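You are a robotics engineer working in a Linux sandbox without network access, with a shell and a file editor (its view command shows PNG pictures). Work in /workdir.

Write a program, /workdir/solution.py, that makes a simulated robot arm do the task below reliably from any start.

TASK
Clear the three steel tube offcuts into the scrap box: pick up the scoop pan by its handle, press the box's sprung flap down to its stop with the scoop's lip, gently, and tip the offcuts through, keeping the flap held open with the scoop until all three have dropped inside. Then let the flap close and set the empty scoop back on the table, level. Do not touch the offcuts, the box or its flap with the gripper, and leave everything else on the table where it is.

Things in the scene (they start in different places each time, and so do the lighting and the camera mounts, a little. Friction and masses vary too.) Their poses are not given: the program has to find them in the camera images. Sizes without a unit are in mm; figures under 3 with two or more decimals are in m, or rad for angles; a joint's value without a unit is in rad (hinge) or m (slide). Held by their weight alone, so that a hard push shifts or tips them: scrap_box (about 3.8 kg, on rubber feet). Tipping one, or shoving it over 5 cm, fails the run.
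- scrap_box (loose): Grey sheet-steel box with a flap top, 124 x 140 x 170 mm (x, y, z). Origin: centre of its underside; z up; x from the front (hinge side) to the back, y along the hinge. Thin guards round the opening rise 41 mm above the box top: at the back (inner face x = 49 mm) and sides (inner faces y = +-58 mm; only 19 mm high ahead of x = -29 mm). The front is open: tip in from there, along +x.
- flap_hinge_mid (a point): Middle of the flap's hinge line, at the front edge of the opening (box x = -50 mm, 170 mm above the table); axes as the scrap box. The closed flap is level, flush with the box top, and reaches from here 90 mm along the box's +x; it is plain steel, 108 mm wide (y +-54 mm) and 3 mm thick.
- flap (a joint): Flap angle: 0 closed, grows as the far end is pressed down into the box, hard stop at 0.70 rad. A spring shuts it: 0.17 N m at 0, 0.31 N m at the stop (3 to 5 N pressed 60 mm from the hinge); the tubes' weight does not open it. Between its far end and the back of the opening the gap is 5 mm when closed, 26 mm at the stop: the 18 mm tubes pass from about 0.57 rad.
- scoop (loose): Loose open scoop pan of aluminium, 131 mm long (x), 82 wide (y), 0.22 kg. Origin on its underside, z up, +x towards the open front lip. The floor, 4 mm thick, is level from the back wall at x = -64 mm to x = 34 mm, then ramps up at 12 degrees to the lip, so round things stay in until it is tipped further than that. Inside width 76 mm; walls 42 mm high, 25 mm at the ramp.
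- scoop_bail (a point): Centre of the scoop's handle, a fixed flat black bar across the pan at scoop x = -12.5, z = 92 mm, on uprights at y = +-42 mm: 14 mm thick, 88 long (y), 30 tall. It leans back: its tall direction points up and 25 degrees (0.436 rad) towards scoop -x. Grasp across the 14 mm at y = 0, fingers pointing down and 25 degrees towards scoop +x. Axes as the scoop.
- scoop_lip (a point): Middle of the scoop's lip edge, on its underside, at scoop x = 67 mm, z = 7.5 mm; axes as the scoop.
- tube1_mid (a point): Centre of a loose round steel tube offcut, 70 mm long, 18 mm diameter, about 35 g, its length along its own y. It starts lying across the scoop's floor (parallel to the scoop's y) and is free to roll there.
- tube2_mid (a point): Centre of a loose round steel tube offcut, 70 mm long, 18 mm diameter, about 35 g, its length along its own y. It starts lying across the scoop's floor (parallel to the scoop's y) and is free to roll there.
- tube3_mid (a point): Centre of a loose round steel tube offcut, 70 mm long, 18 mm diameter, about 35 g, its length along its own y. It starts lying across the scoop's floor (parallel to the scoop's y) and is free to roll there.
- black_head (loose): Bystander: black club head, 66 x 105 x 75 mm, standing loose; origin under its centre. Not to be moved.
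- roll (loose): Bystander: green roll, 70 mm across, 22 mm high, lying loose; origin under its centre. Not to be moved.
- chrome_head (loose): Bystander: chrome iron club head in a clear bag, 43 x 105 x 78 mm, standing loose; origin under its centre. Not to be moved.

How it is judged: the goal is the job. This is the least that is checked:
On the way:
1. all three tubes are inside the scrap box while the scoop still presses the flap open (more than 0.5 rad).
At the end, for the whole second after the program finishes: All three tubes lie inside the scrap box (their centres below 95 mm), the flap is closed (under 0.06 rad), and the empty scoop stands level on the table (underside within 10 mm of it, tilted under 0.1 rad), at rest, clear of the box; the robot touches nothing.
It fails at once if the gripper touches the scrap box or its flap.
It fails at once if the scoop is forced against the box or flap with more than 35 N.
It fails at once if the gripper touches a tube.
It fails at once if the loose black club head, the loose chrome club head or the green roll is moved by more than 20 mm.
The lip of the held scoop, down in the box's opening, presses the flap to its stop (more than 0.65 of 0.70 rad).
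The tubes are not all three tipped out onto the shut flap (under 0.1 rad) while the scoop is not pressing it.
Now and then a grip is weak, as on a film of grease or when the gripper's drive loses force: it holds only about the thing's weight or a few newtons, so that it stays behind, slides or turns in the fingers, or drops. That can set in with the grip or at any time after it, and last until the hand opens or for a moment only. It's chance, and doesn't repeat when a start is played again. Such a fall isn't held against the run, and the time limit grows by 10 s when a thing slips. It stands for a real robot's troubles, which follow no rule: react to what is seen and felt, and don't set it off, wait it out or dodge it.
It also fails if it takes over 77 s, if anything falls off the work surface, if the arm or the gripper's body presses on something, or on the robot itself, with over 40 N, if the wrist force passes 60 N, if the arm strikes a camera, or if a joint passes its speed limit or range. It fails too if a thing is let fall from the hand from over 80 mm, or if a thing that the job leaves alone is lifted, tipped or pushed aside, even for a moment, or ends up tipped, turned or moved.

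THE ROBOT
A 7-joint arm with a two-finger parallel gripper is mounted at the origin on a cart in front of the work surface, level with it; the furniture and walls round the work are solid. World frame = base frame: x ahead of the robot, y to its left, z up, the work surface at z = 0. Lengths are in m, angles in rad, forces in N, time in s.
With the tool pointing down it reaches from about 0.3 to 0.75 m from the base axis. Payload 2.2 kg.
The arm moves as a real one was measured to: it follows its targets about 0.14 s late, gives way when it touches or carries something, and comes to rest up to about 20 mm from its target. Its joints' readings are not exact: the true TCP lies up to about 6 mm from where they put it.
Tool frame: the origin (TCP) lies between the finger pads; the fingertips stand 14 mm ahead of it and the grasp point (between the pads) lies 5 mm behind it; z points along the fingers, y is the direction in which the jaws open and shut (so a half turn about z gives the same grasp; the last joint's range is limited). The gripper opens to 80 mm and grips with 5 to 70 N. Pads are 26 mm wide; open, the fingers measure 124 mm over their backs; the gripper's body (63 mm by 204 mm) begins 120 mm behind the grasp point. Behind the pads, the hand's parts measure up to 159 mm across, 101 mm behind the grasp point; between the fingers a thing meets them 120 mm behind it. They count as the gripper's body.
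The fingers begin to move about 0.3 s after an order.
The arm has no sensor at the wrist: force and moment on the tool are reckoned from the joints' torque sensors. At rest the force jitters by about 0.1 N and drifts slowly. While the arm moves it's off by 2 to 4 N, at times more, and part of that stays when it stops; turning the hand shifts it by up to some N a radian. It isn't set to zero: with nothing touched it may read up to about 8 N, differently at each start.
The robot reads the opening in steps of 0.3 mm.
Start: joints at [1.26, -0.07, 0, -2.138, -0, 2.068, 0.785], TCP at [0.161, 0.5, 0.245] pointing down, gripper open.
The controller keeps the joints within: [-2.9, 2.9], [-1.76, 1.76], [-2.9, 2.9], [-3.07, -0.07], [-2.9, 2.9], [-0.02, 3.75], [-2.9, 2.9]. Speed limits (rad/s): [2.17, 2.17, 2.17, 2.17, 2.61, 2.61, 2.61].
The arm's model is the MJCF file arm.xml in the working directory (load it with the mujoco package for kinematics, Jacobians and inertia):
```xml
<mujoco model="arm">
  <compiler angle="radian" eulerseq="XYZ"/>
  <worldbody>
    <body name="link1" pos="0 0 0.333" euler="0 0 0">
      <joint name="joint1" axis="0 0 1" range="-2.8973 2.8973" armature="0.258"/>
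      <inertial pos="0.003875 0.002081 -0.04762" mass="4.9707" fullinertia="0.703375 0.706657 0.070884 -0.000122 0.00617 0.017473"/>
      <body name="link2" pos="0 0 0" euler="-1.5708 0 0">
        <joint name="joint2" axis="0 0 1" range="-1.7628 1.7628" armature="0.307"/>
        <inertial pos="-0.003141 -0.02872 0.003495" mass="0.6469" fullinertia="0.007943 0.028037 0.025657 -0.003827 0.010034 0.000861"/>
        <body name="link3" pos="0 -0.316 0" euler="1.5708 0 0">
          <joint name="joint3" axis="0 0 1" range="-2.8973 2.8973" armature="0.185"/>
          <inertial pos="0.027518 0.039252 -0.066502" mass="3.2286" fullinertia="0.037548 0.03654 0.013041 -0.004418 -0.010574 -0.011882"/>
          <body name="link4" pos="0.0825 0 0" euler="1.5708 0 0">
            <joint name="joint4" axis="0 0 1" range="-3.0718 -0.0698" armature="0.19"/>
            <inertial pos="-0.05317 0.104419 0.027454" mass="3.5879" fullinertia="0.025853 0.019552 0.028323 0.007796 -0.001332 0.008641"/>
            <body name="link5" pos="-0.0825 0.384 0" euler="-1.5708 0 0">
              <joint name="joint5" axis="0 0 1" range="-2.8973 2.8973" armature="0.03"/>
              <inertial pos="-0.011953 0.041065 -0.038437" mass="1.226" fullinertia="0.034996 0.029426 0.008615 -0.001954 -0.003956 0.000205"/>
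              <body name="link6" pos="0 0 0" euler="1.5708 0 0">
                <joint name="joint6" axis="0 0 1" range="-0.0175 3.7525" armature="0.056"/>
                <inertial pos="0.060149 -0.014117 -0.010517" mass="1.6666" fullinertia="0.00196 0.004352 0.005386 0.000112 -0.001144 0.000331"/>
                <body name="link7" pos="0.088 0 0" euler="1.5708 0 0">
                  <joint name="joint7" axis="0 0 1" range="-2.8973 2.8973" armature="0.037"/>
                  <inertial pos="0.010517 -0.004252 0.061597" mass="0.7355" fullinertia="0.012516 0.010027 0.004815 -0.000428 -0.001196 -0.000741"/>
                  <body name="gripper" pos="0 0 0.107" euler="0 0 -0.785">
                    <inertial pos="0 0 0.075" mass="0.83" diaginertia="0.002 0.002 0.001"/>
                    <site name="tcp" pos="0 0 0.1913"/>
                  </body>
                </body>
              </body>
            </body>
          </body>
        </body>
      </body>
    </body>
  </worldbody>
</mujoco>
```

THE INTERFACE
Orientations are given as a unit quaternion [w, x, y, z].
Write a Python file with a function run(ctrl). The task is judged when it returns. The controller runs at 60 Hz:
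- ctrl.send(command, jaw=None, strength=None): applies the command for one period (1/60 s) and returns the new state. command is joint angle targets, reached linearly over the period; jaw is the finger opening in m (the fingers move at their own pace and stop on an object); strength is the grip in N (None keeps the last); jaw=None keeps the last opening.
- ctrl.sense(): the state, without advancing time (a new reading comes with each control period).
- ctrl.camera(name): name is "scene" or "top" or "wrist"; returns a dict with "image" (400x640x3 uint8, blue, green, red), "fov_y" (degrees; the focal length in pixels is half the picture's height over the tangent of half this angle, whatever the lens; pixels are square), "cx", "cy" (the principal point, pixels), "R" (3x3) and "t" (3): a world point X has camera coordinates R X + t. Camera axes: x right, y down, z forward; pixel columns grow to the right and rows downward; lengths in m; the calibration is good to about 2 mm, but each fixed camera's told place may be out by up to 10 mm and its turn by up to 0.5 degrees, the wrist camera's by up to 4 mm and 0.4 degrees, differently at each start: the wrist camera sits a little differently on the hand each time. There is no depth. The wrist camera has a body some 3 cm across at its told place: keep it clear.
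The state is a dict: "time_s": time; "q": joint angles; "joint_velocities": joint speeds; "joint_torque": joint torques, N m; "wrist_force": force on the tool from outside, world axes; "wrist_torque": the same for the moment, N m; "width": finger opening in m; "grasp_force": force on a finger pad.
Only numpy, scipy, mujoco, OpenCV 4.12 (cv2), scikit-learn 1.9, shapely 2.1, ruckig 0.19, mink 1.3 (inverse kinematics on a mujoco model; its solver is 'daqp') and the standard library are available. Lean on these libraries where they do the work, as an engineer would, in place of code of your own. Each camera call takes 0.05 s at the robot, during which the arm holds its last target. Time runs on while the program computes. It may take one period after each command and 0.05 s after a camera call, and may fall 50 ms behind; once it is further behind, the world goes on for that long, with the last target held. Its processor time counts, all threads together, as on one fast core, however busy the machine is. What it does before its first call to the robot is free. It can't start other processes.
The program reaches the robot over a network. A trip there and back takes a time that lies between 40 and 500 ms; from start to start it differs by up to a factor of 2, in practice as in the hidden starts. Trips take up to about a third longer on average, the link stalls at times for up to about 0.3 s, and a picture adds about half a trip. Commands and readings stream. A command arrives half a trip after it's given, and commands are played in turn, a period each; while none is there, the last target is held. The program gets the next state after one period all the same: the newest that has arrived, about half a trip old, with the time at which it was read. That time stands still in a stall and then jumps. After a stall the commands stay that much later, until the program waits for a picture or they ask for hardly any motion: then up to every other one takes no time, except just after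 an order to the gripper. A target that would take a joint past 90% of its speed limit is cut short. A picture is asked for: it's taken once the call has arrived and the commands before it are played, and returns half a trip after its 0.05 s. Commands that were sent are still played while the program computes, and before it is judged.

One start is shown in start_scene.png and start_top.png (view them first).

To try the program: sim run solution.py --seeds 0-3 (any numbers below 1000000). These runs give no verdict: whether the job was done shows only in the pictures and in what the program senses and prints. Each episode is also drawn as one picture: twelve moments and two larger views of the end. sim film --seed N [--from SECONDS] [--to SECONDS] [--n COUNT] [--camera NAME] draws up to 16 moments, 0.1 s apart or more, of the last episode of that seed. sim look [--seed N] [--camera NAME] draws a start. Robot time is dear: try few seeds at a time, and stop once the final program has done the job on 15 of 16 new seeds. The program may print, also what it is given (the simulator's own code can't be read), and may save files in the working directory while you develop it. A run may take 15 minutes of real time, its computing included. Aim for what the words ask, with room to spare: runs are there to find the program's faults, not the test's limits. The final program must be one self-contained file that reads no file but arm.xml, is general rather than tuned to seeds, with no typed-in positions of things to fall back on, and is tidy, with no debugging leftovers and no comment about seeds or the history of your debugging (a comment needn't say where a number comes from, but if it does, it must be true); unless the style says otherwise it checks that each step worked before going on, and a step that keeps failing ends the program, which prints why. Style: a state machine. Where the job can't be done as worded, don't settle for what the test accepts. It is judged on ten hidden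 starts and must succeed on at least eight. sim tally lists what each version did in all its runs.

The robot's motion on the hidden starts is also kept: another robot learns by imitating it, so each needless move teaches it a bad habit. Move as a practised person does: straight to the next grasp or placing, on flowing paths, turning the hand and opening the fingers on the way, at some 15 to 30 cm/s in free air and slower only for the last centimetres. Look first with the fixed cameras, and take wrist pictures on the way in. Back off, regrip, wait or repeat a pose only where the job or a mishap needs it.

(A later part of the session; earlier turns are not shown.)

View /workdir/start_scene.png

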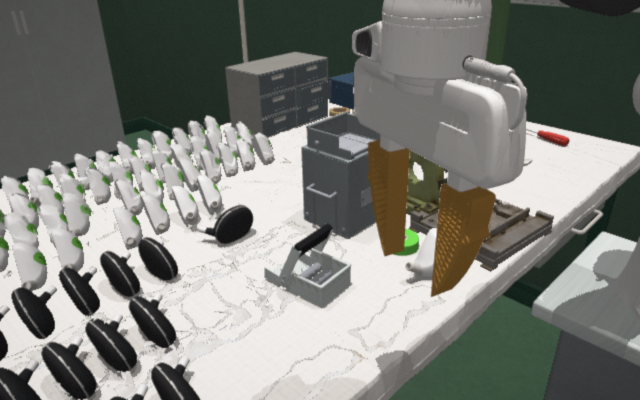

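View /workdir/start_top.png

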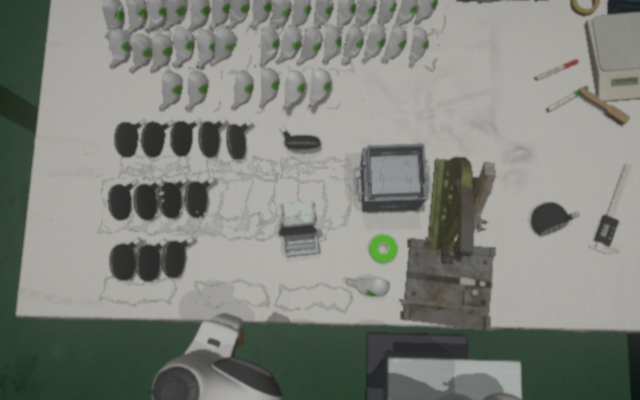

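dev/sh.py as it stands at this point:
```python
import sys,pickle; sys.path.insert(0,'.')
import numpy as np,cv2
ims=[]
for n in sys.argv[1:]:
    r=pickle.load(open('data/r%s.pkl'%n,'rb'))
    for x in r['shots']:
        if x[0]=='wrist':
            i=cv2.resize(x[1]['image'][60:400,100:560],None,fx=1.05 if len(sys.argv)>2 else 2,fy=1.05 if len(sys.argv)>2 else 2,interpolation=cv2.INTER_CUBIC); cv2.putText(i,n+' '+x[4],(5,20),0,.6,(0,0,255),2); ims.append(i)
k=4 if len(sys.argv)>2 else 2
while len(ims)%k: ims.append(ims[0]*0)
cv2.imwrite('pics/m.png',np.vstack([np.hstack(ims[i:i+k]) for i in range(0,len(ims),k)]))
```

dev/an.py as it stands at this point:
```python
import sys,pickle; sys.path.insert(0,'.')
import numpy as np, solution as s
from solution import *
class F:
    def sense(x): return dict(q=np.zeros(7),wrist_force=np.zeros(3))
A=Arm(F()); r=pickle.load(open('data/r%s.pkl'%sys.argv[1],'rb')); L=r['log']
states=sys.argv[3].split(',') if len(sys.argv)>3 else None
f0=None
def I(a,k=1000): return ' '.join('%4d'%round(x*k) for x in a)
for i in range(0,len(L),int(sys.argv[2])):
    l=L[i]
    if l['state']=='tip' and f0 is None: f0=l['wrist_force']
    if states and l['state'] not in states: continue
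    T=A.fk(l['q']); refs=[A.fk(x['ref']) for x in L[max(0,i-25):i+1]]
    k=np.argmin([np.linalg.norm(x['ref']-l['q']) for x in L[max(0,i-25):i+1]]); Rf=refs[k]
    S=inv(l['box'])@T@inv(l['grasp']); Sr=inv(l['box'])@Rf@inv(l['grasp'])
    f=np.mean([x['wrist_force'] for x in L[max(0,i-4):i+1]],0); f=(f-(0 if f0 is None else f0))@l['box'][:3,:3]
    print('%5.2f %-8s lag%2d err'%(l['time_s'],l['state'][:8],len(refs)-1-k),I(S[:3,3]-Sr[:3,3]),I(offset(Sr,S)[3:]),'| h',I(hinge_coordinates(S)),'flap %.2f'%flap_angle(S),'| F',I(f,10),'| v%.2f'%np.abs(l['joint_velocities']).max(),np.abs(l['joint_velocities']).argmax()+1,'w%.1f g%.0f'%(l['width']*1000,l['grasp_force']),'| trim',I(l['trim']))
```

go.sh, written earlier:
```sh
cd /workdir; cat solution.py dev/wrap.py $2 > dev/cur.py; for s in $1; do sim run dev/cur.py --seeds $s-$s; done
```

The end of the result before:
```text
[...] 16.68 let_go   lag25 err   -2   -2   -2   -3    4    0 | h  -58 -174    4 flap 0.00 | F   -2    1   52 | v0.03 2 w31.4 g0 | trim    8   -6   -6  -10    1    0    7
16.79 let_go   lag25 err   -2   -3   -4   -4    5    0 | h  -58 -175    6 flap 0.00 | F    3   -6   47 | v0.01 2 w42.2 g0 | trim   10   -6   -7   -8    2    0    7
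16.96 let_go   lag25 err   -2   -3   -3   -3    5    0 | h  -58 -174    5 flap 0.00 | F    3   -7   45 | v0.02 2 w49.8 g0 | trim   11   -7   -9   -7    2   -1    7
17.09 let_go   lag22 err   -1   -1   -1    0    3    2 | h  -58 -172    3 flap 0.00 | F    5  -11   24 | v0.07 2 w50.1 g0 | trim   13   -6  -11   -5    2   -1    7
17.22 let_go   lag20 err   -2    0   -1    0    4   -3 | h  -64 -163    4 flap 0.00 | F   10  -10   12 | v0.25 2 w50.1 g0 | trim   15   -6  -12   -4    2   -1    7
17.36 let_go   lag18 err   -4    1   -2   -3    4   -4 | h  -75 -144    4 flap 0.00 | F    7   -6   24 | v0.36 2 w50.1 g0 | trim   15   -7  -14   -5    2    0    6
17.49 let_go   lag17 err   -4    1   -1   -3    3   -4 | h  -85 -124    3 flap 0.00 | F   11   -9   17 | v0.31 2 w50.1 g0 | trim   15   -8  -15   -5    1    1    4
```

```bash
cd /workdir; bash go.sh "0 3 4 5" | grep -v '^ *[0-9.]* s  \(appr\|grip\|carry\|tip\|withd\|sight\)'; python dev/sh.py 2 3 4 5
```

View /workdir/pics/m.png

```text
seed 0: ran (48.49 s, 0.67 s of it while the program computed)
  peaks (forces smoothed over 0.04 s; joint_speed as a share of its limit): {'wrist_N': 14.85, 'joint_speed': 0.54}
  printed:
      0.0 s  survey
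        [0.60188353 0.14649885] -0.21145352517957441 0.5677335815900632 [0.51945859 0.42922614] 0.25080759617096343 0.43289238955213505
       scoop [ 6.1 -0.3  1.9  0.1  5.  30.3] 0.47
       held [-0.2 -1.4 -0.1  0.4 -0.3 -0. ] 0.39
       moved [ -7.   -1.6  -1.2   0.6 114.    0.2] 0.46
      6.8 s  put_back
      9.2 s  let_go
       scoop [-1.6 -4.3  0.2 -1.  -1.2 38.7] 0.41
     13.1 s  slipped
     13.2 s  put_back
     13.9 s  let_go
       scoop [ 1.   1.3  1.2 -1.3  3.  -3. ] 0.47
       held [ 0.  -1.5 -0.2  0.4  0.   0.2] 0.42
       moved [ -6.7  -2.1  -9.4   0.3 113.1   0.2] 0.45
       box [ 5.6 -1.3  3.6  1.1 -1.9 -5.2] 0.62
       end [0.026  0.0071 0.9425] 54.0
     22.9 s  press
       held [-0.1 -2.  -0.3  0.7 -0.  -0.2] 0.31
       moved [  0.5   2.6 -11.4  -0.4   8.    0.1] 0.36
       press 15.9 16.7 5.5 [ 0.0231 -0.0113  0.9688]
     26.8 s  inspect
       held [ 0.3  2.   0.2 -0.6  0.2  0.1] 0.37
       moved [-1.1 -2.2  8.4 -0.4  6.1 -0.2] 0.39
       change 0.1 False
     27.2 s  put_back
     29.6 s  let_go
       scoop [-9.5 -0.7  0.3 -1.  -0.9  2.9] 0.45
       held [-0.  -1.3 -0.1  0.3 -0.1  0.4] 0.43
       moved [-0.2 -1.4 -0.8  0.3  3.7  0.6] 0.44
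       box [-0.2 -0.5  0.1 -0.8 -1.5 -5.8] 0.63
       end [0.026  0.0076 0.9512] 54.5
     38.8 s  press
       held [ 0.2 -2.1 -0.1  0.2 -0.1 -0. ] 0.37
       moved [  1.4   3.  -11.3  -0.8   5.   -0.1] 0.39
       press 9.3 13.8 1.9 [0.0285 0.0067 0.9597]
     42.5 s  inspect
       held [-0.1  1.1 -0.1 -0.6 -0.1  0.1] 0.42
       moved [-0.8  1.5 -4.2 -0.  17.   0.3] 0.44
       change 0.0 True
     42.7 s  put_back
     45.1 s  let_go
       scoop [-3.2 -0.3  0.1 -1.1 -0.1  3.7] 0.43
    Done.
    /workdir/data/r2.pkl
seed 0 drawn, picture: /workdir/pics/film_12_0.png
1 run
seed 3: ran (19.0 s, 0.57 s of it while the program computed)
  peaks (forces smoothed over 0.04 s; joint_speed as a share of its limit): {'wrist_N': 10.69, 'joint_speed': 0.53}
  printed:
      0.0 s  survey
        [0.57043943 0.14304258] 0.07461794286102266 0.5950540084802668 [0.45011864 0.39911178] -0.17900163842233435 0.47176965485472666
       scoop [  2.3   3.1   1.2  -1.    3.  -11.2] 0.43
       held [ 0.1 -0.9 -0.  -0.1  0.1 -0.2] 0.37
       moved [-0.6 -0.8  1.1  0.2  9.6 -0.1] 0.39
       box [-1.8  1.2  3.6 -0.7 -1.5 -9.7] 0.65
       end [0.026  0.0093 0.9774] 56.0
      9.5 s  press
       held [ 0.1 -1.   0.   0.2  0.1 -0.1] 0.29
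       moved [  1.4  -0.9   0.4   0.4 -15.3  -0.3] 0.31
       press 9.3 8.6 2.0 [0.0254 0.0073 0.988 ]
     13.2 s  inspect
       held [ 0.2  0.7  0.1 -0.3  0.2 -0.1] 0.37
       moved [-0.9  0.8  0.4 -0.2 18.4  0. ] 0.4
       change 0.02 True
     13.4 s  put_back
     15.9 s  let_go
       scoop [-0.2  1.8 -0.2  0.3  2.8 13.3] 0.42
    Done.
    /workdir/data/r3.pkl
seed 3 drawn, picture: /workdir/pics/film_13_3.png
1 run
seed 4: ran (18.44 s, 0.42 s of it while the program computed)
  peaks (forces smoothed over 0.04 s; joint_speed as a share of its limit): {'wrist_N': 12.84, 'joint_speed': 0.54}
  printed:
      0.0 s  survey
        [0.62066289 0.16809005] -0.18854387460794053 0.5982642618811687 [0.49452954 0.39962016] -0.17006544395153322 0.46763182237540457
       scoop [11.2  0.6 -0.1 -1.2  3.4 -3.3] 0.51
       held [ 0.  -0.4  0.1  0.1 -0.1  0.2] 0.42
       moved [-1.3 -0.9  2.5  0.9 15.2  0.6] 0.47
       box [ 9.5 -2.4  1.4 -0.5 -0.   1.6] 0.69
       end [0.032  0.005  0.8552] 49.0
      9.4 s  press
       held [ 0.2 -1.3 -0.   0.5 -0.   0.2] 0.43
       moved [ 0.4 -1.3 -0.1  0.5 -4.   0.2] 0.42
       press 13.7 19.8 3.8 [0.0307 0.0013 0.8715]
     13.0 s  inspect
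       held [0.  0.9 0.  0.2 0.1 0.4] 0.45
       moved [-0.5  0.9 -0.   0.4  9.2  0.6] 0.46
       change 0.01 True
     13.2 s  put_back
     15.3 s  let_go
       scoop [-0.4 -2.5  0.1 -2.1  1.  -1.5] 0.47
    Done.
    /workdir/data/r4.pkl
seed 4 drawn, picture: /workdir/pics/film_14_4.png
1 run
seed 5: ran (18.55 s, 0.59 s of it while the program computed)
  peaks (forces smoothed over 0.04 s; joint_speed as a share of its limit): {'wrist_N': 12.29, 'joint_speed': 0.53}
  printed:
      0.0 s  survey
        [0.62122568 0.18511842] -0.07663597552111384 0.6202649048757736 [0.4493558  0.39839353] -0.27085156188591714 0.468204487443389
       scoop [ 0.9  3.1  0.6 -0.3 -3.2 -1.9] 0.47
       held [ 0.1 -1.5 -0.1  0.4  0.1 -0.2] 0.46
       moved [-0.8 -1.6 -0.1  0.2 16.2 -0.2] 0.48
       box [  1.1   1.2   1.6  -0.6  -2.7 -16.6] 0.67
       end [0.0339 0.005  0.8465] 48.5
      9.2 s  press
       held [ 0.4 -1.4 -0.   0.7  0.2 -0. ] 0.42
       moved [ 0.8 -1.4  1.5  0.1 -8.  -0.5] 0.44
       press 13.1 21.1 4.2 [0.033  0.0011 0.861 ]
     12.9 s  inspect
       held [ 0.   1.   0.1  0.2  0.2 -0.1] 0.45
       moved [-0.7  0.9  0.7  0.1 11.7 -0.1] 0.49
       change 0.01 True
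     13.1 s  put_back
     15.3 s  let_go
       scoop [-1.1 -0.9  0.5 -0.6 -1.9  0.4] 0.49
    Done.
    /workdir/data/r5.pkl
seed 5 drawn, picture: /workdir/pics/film_15_5.png
1 run
```

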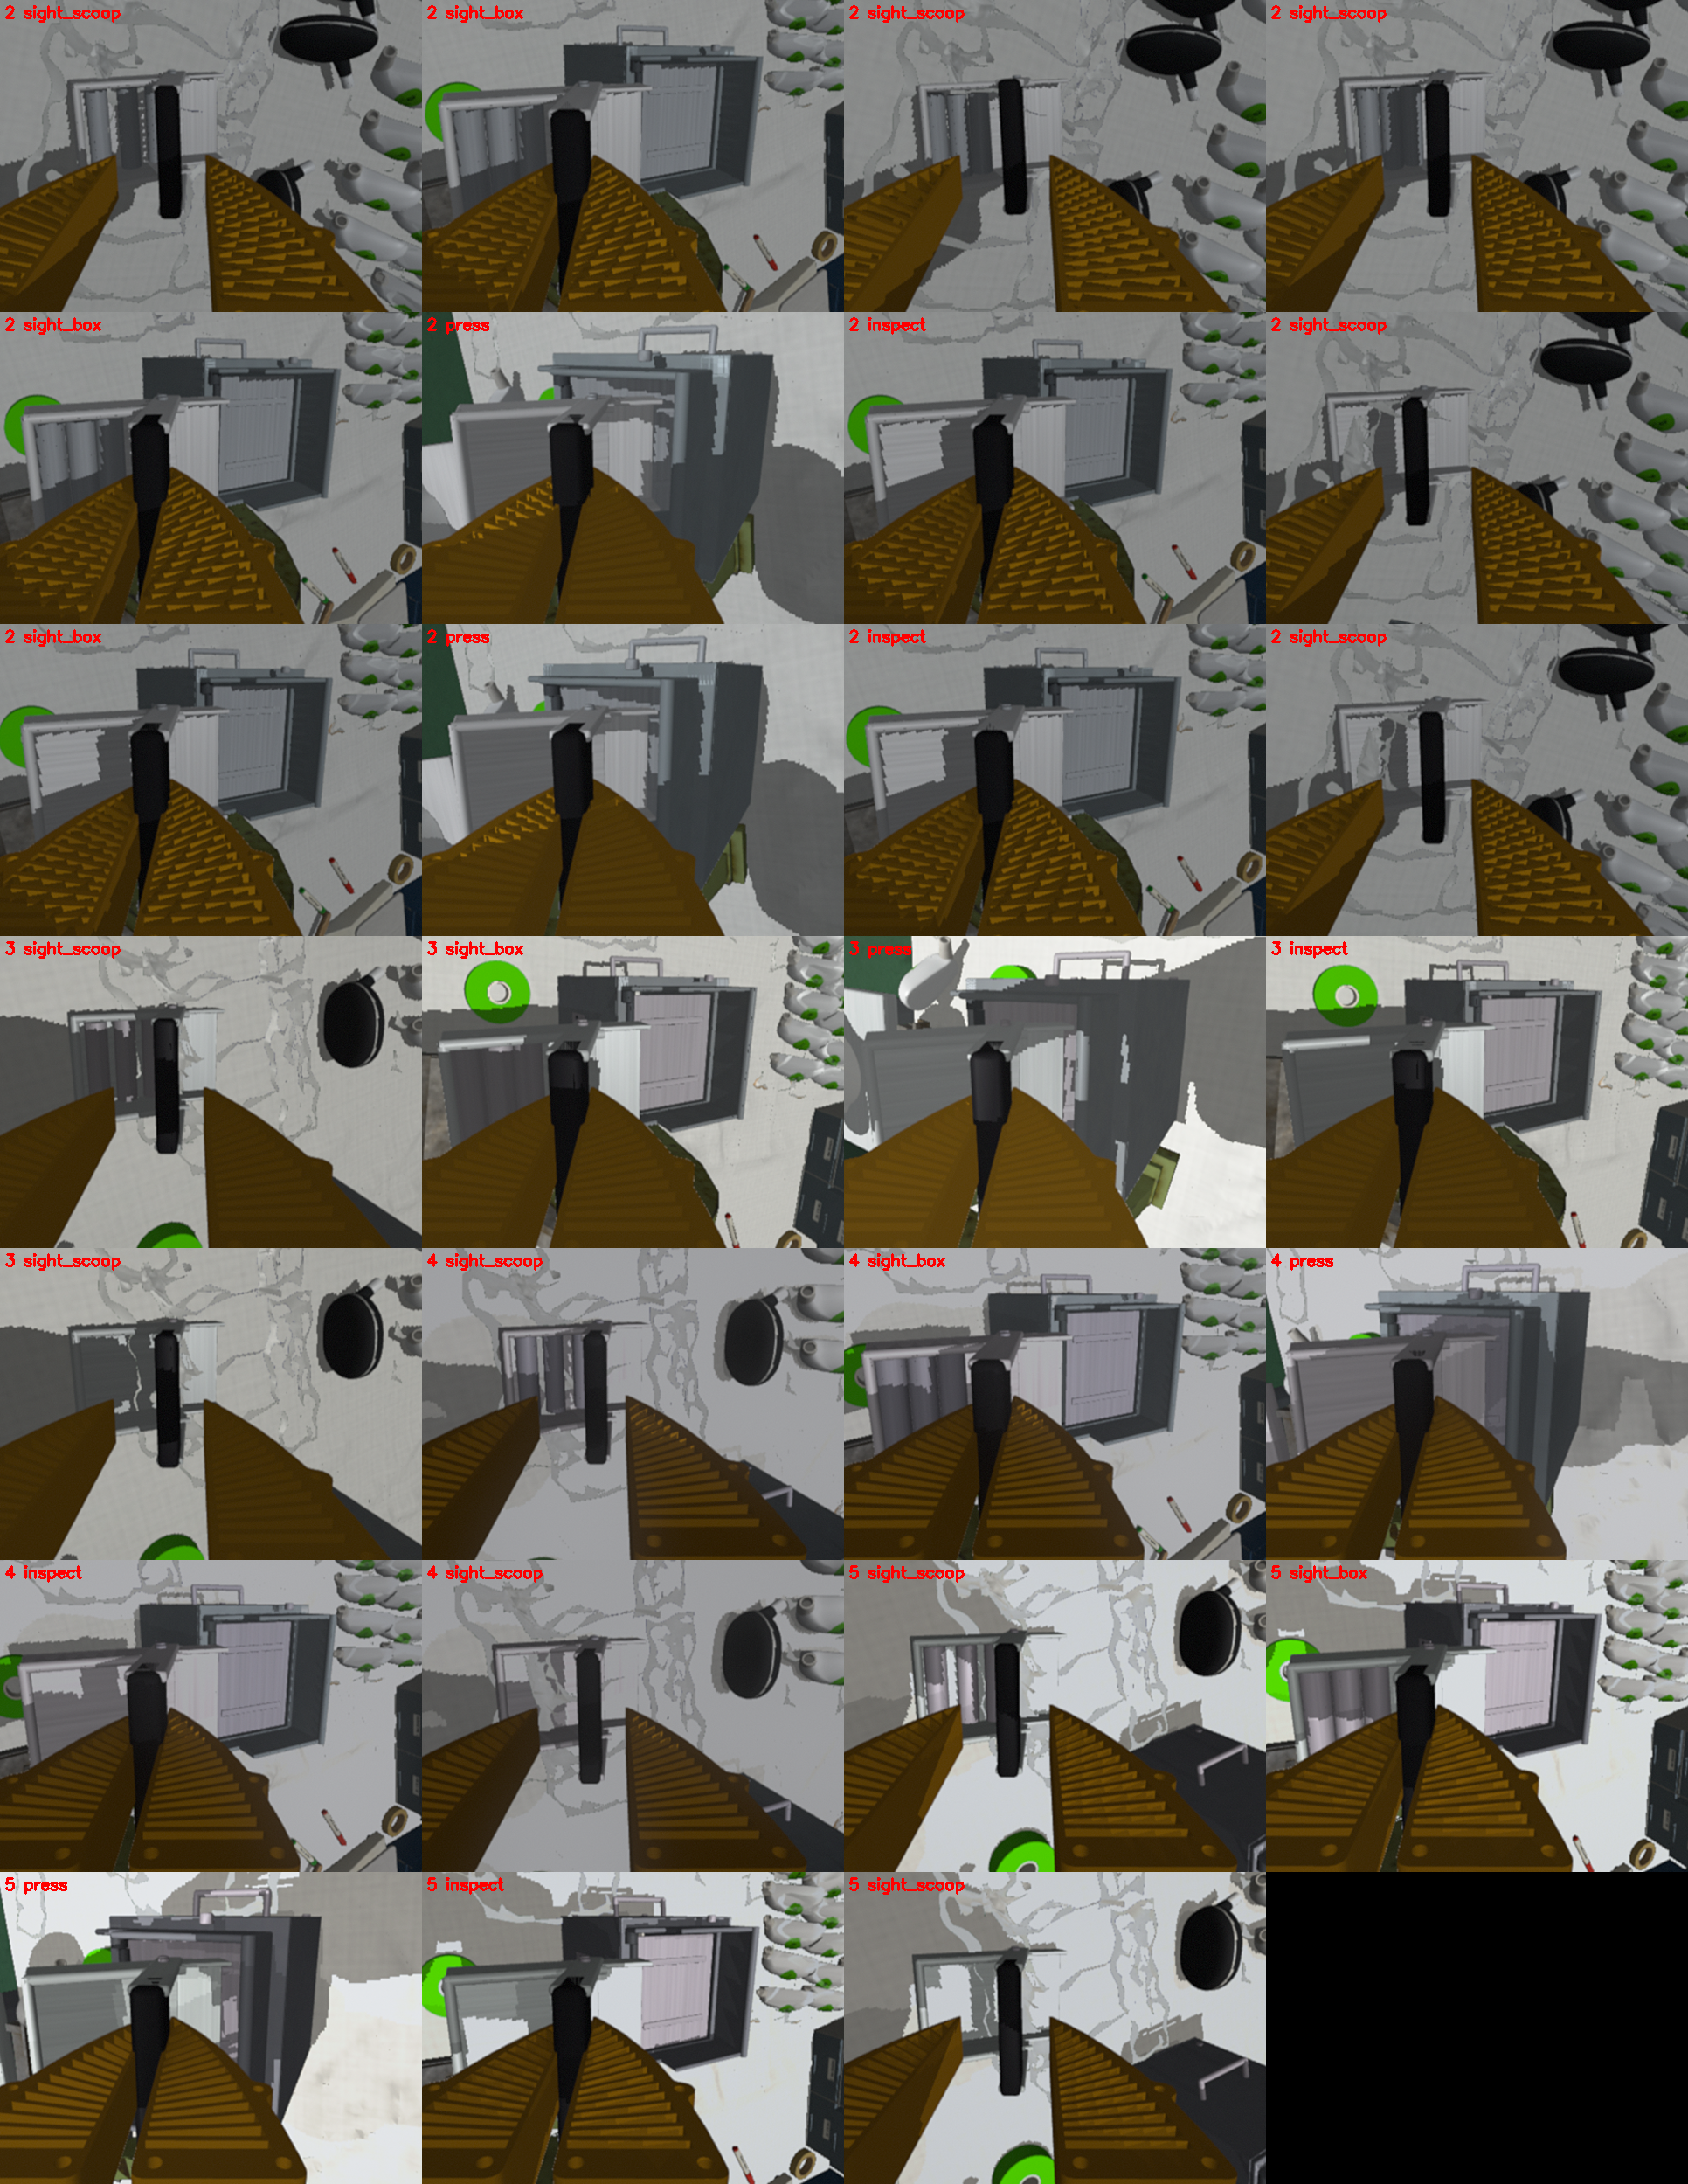

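```bash
cd /workdir; python dev/an.py 2 3 | awk '$1>12.4 && $1<14.6' | cut -c1-150
python - <<'E'
import pickle,cv2,numpy as np
ims=[]
for n,k in((5,3),(5,5),(2,3),(4,3),(3,4),(5,2)):
    x=pickle.load(open('data/r%d.pkl'%n,'rb'))['shots'][k]
    ims.append(cv2.resize(x[1]['image'][135:285,115:355],None,fx=4,fy=4,interpolation=cv2.INTER_CUBIC))
cv2.imwrite('pics/m.png',np.vstack([np.hstack(ims[i:i+2]) for i in(0,2,4)]))
E
```

View /workdir/pics/m.png

```text
12.41 grip     lag11 err    3    1   -2    1   -2    1 | h   83 -141   -5 flap 0.00 | F  -47    1  -20 | v0.01 7 w49.2 g0 | trim    1   -4    0   -1  
12.46 grip     lag14 err    3    1   -2    1   -2    1 | h   83 -141   -5 flap 0.00 | F  -48    2  -19 | v0.01 7 w46.0 g0 | trim    1   -5    1   -2  
12.51 grip     lag17 err    3    1   -2    1   -2    0 | h   83 -141   -5 flap 0.00 | F  -47    2  -18 | v0.01 7 w41.6 g0 | trim    1   -6    2   -3  
12.56 grip     lag20 err    3    1   -2    1   -2    0 | h   83 -141   -5 flap 0.00 | F  -45    2  -19 | v0.01 7 w36.7 g0 | trim    1   -7    2   -3  
12.61 grip     lag23 err    3    1   -2    1   -2    0 | h   83 -141   -6 flap 0.00 | F  -46    1  -19 | v0.01 7 w31.7 g0 | trim    0   -8    2   -4  
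12.66 grip     lag25 err    3    1   -2    1   -2    0 | h   83 -141   -6 flap 0.00 | F  -45    3  -18 | v0.01 7 w26.8 g0 | trim    0   -8    2   -4  
12.71 grip     lag25 err    3    1   -2    1   -2    0 | h   83 -141   -6 flap 0.00 | F  -45    3  -18 | v0.01 5 w21.8 g0 | trim    0   -8    2   -4  
12.77 grip     lag25 err    3    1   -2    1   -2    0 | h   83 -141   -6 flap 0.00 | F  -47    0  -23 | v0.01 5 w16.0 g0 | trim    0   -8    2   -4  
12.81 grip     lag25 err    3    1   -2    0   -2    0 | h   83 -141   -6 flap 0.00 | F  -43    3  -31 | v0.01 5 w11.9 g20 | trim    0   -8    2   -4 
12.86 grip     lag25 err    3    1   -2    0   -2    0 | h   83 -141   -6 flap 0.00 | F  -38    6  -29 | v0.01 5 w11.6 g65 | trim    0   -8    2   -4 
12.92 carry    lag25 err    3    1   -2    0   -2    0 | h   93 -167   -2 flap 0.00 | F  -43    4  -23 | v0.00 2 w11.6 g65 | trim    0   -8    3   -4 
12.96 carry    lag25 err    3    1   -2    0   -2    0 | h   93 -167   -2 flap 0.00 | F  -42    3  -23 | v0.00 4 w11.6 g65 | trim    0   -9    3   -5 
13.01 carry    lag25 err    3    1   -2    0   -2    0 | h   93 -167   -2 flap 0.00 | F  -43    2  -22 | v0.00 4 w11.3 g28 | trim    0  -10    4   -6 
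13.07 carry    lag25 err    3    1   -2    1   -4    1 | h   94 -167   -4 flap 0.00 | F  -44   -1  -33 | v0.03 6 w11.9 g16 | trim    0  -11    5   -6 
13.11 slipped  lag25 err    4    2   -1    3   -5    1 | h   94 -167   -6 flap 0.00 | F  -43    2  -41 | v0.03 4 w12.2 g16 | trim    0  -12    5   -7 
13.16 slipped  lag25 err    5    3    1    3   -8    1 | h   95 -166   -9 flap 0.00 | F  -42    2  -51 | v0.05 2 w10.2 g65 | trim    0  -13    6   -8 
13.21 slipped  lag25 err    5    4    3    5  -11    0 | h   95 -164  -12 flap 0.00 | F  -42    0  -68 | v0.12 5 w10.2 g65 | trim    0  -14    6   -9 
13.26 put_back lag14 err    6    4    5    6  -12   -1 | h   96 -161  -14 flap 0.00 | F  -44   -3  -69 | v0.15 5 w10.2 g65 | trim   -1  -14    7  -10 
13.31 put_back lag14 err    7    4    6    5  -13   -2 | h   96 -158  -15 flap 0.00 | F  -43   -8  -66 | v0.11 6 w10.2 g65 | trim   -1  -14    7  -11 
13.36 put_back lag15 err    7    4    6    4  -13   -3 | h   96 -155  -15 flap 0.00 | F  -48   -9  -60 | v0.07 6 w10.2 g65 | trim   -1  -14    8  -12 
13.42 put_back lag18 err    7    4    7    3  -13   -3 | h   96 -154  -15 flap 0.00 | F  -50   -6  -57 | v0.03 6 w10.2 g65 | trim   -1  -14    8  -13 
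13.46 put_back lag21 err    7    4    7    2  -12   -3 | h   95 -154  -14 flap 0.00 | F  -52   -2  -60 | v0.03 4 w10.2 g65 | trim    0  -14    8  -15 
13.51 put_back lag23 err    6    3    6    2  -11   -3 | h   95 -154  -13 flap 0.00 | F  -54    0  -59 | v0.03 4 w10.2 g65 | trim    0  -13    9  -16 
13.55 put_back lag 5 err    4    3    6    1  -10   -3 | h   94 -155  -12 flap 0.00 | F  -51    4  -55 | v0.03 4 w10.2 g65 | trim    0  -13    9  -17 
13.61 put_back lag 8 err    3    2    5    0   -8   -3 | h   93 -156   -9 flap 0.00 | F  -47    2  -50 | v0.03 4 w10.2 g65 | trim    0  -13    9  -17 
13.67 put_back lag10 err    3    1    3   -2   -5   -2 | h   93 -157   -6 flap 0.00 | F  -42   -4  -47 | v0.08 5 w10.2 g65 | trim    0  -13    9  -18 
13.71 put_back lag11 err    2    0    3   -3   -4   -1 | h   93 -158   -5 flap 0.00 | F  -40   -5  -46 | v0.12 5 w10.2 g65 | trim    0  -12    9  -18 
13.75 put_back lag11 err    1    0    3   -4   -3    0 | h   92 -159   -4 flap 0.00 | F  -35   -3  -46 | v0.13 5 w10.2 g65 | trim    0  -12   10  -19 
13.82 put_back lag 9 err    0    0    3   -5   -2    0 | h   92 -162   -2 flap 0.00 | F  -34   -2  -47 | v0.10 7 w10.2 g65 | trim   -1  -12   10  -19 
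13.87 put_back lag 9 err    0    0    2   -5   -1    1 | h   92 -163   -2 flap 0.00 | F  -37   -1  -45 | v0.06 7 w10.2 g65 | trim   -1  -11   10  -19 
13.91 let_go   lag10 err   -1    0    2   -4   -2    1 | h   91 -164   -2 flap 0.00 | F  -41   -2  -30 | v0.06 6 w10.2 g65 | trim   -1  -11   10  -19 
13.97 let_go   lag12 err   -1    1    2   -2   -2    1 | h   92 -165   -3 flap 0.00 | F  -43    0  -29 | v0.01 6 w10.2 g65 | trim   -1  -11   10  -19 
14.01 let_go   lag15 err   -1    1    2   -2   -3    1 | h   92 -165   -3 flap 0.00 | F  -46    0  -36 | v0.00 3 w10.2 g65 | trim   -1  -11   10  -19 
14.06 let_go   lag18 err   -1    0    2   -2   -2    1 | h   92 -165   -2 flap 0.00 | F  -43   -2  -20 | v0.04 6 w10.2 g65 | trim   -1  -11   10  -19 
14.11 let_go   lag20 err   -1    0    2   -2   -2    1 | h   92 -165   -2 flap 0.00 | F  -49   -5   19 | v0.01 6 w10.2 g65 | trim   -1  -11   10  -19 
14.16 let_go   lag23 err   -1    0    2   -2   -2    1 | h   92 -165   -2 flap 0.00 | F  -54   -7   26 | v0.00 6 w10.2 g65 | trim   -1  -11   10  -19 
14.22 let_go   lag25 err   -1    0    2   -2   -2    1 | h   92 -165   -2 flap 0.00 | F  -54   -8   26 | v0.00 1 w10.2 g65 | trim   -1  -11   10  -19 
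14.26 let_go   lag25 err   -1    0    2   -2   -2    1 | h   92 -165   -2 flap 0.00 | F  -54   -8   27 | v0.00 5 w10.2 g65 | trim   -1  -11   10  -19 
14.31 let_go   lag25 err   -1    0    2   -2   -2    1 | h   92 -165   -2 flap 0.00 | F  -55   -7   27 | v0.00 4 w10.5 g52 | trim   -1  -11   10  -19 
14.36 let_go   lag25 err   -1    0    2   -2   -2    1 | h   92 -165   -2 flap 0.00 | F  -51   -2   19 | v0.01 2 w13.4 g6 | trim   -1  -11   10  -19  
14.42 let_go   lag25 err   -1    0    2   -3   -1    1 | h   91 -166   -1 flap 0.00 | F  -45    5    1 | v0.03 2 w18.0 g0 | trim   -1  -11   10  -19  
14.47 let_go   lag25 err   -2   -1    0   -4    1    1 | h   91 -167    1 flap 0.00 | F  -43    1   -9 | v0.04 2 w22.7 g0 | trim   -1  -11   10  -19  
14.51 let_go   lag 0 err   -2   -1   -1   -4    3    1 | h   90 -168    3 flap 0.00 | F  -42    1  -10 | v0.04 2 w26.8 g0 | trim   -2  -10   10  -18  
14.56 let_go   lag 1 err   -2   -2   -2   -5    5    1 | h   90 -169    6 flap 0.00 | F  -45    1  -10 | v0.04 2 w31.7 g0 | trim   -2  -10   11  -18
```

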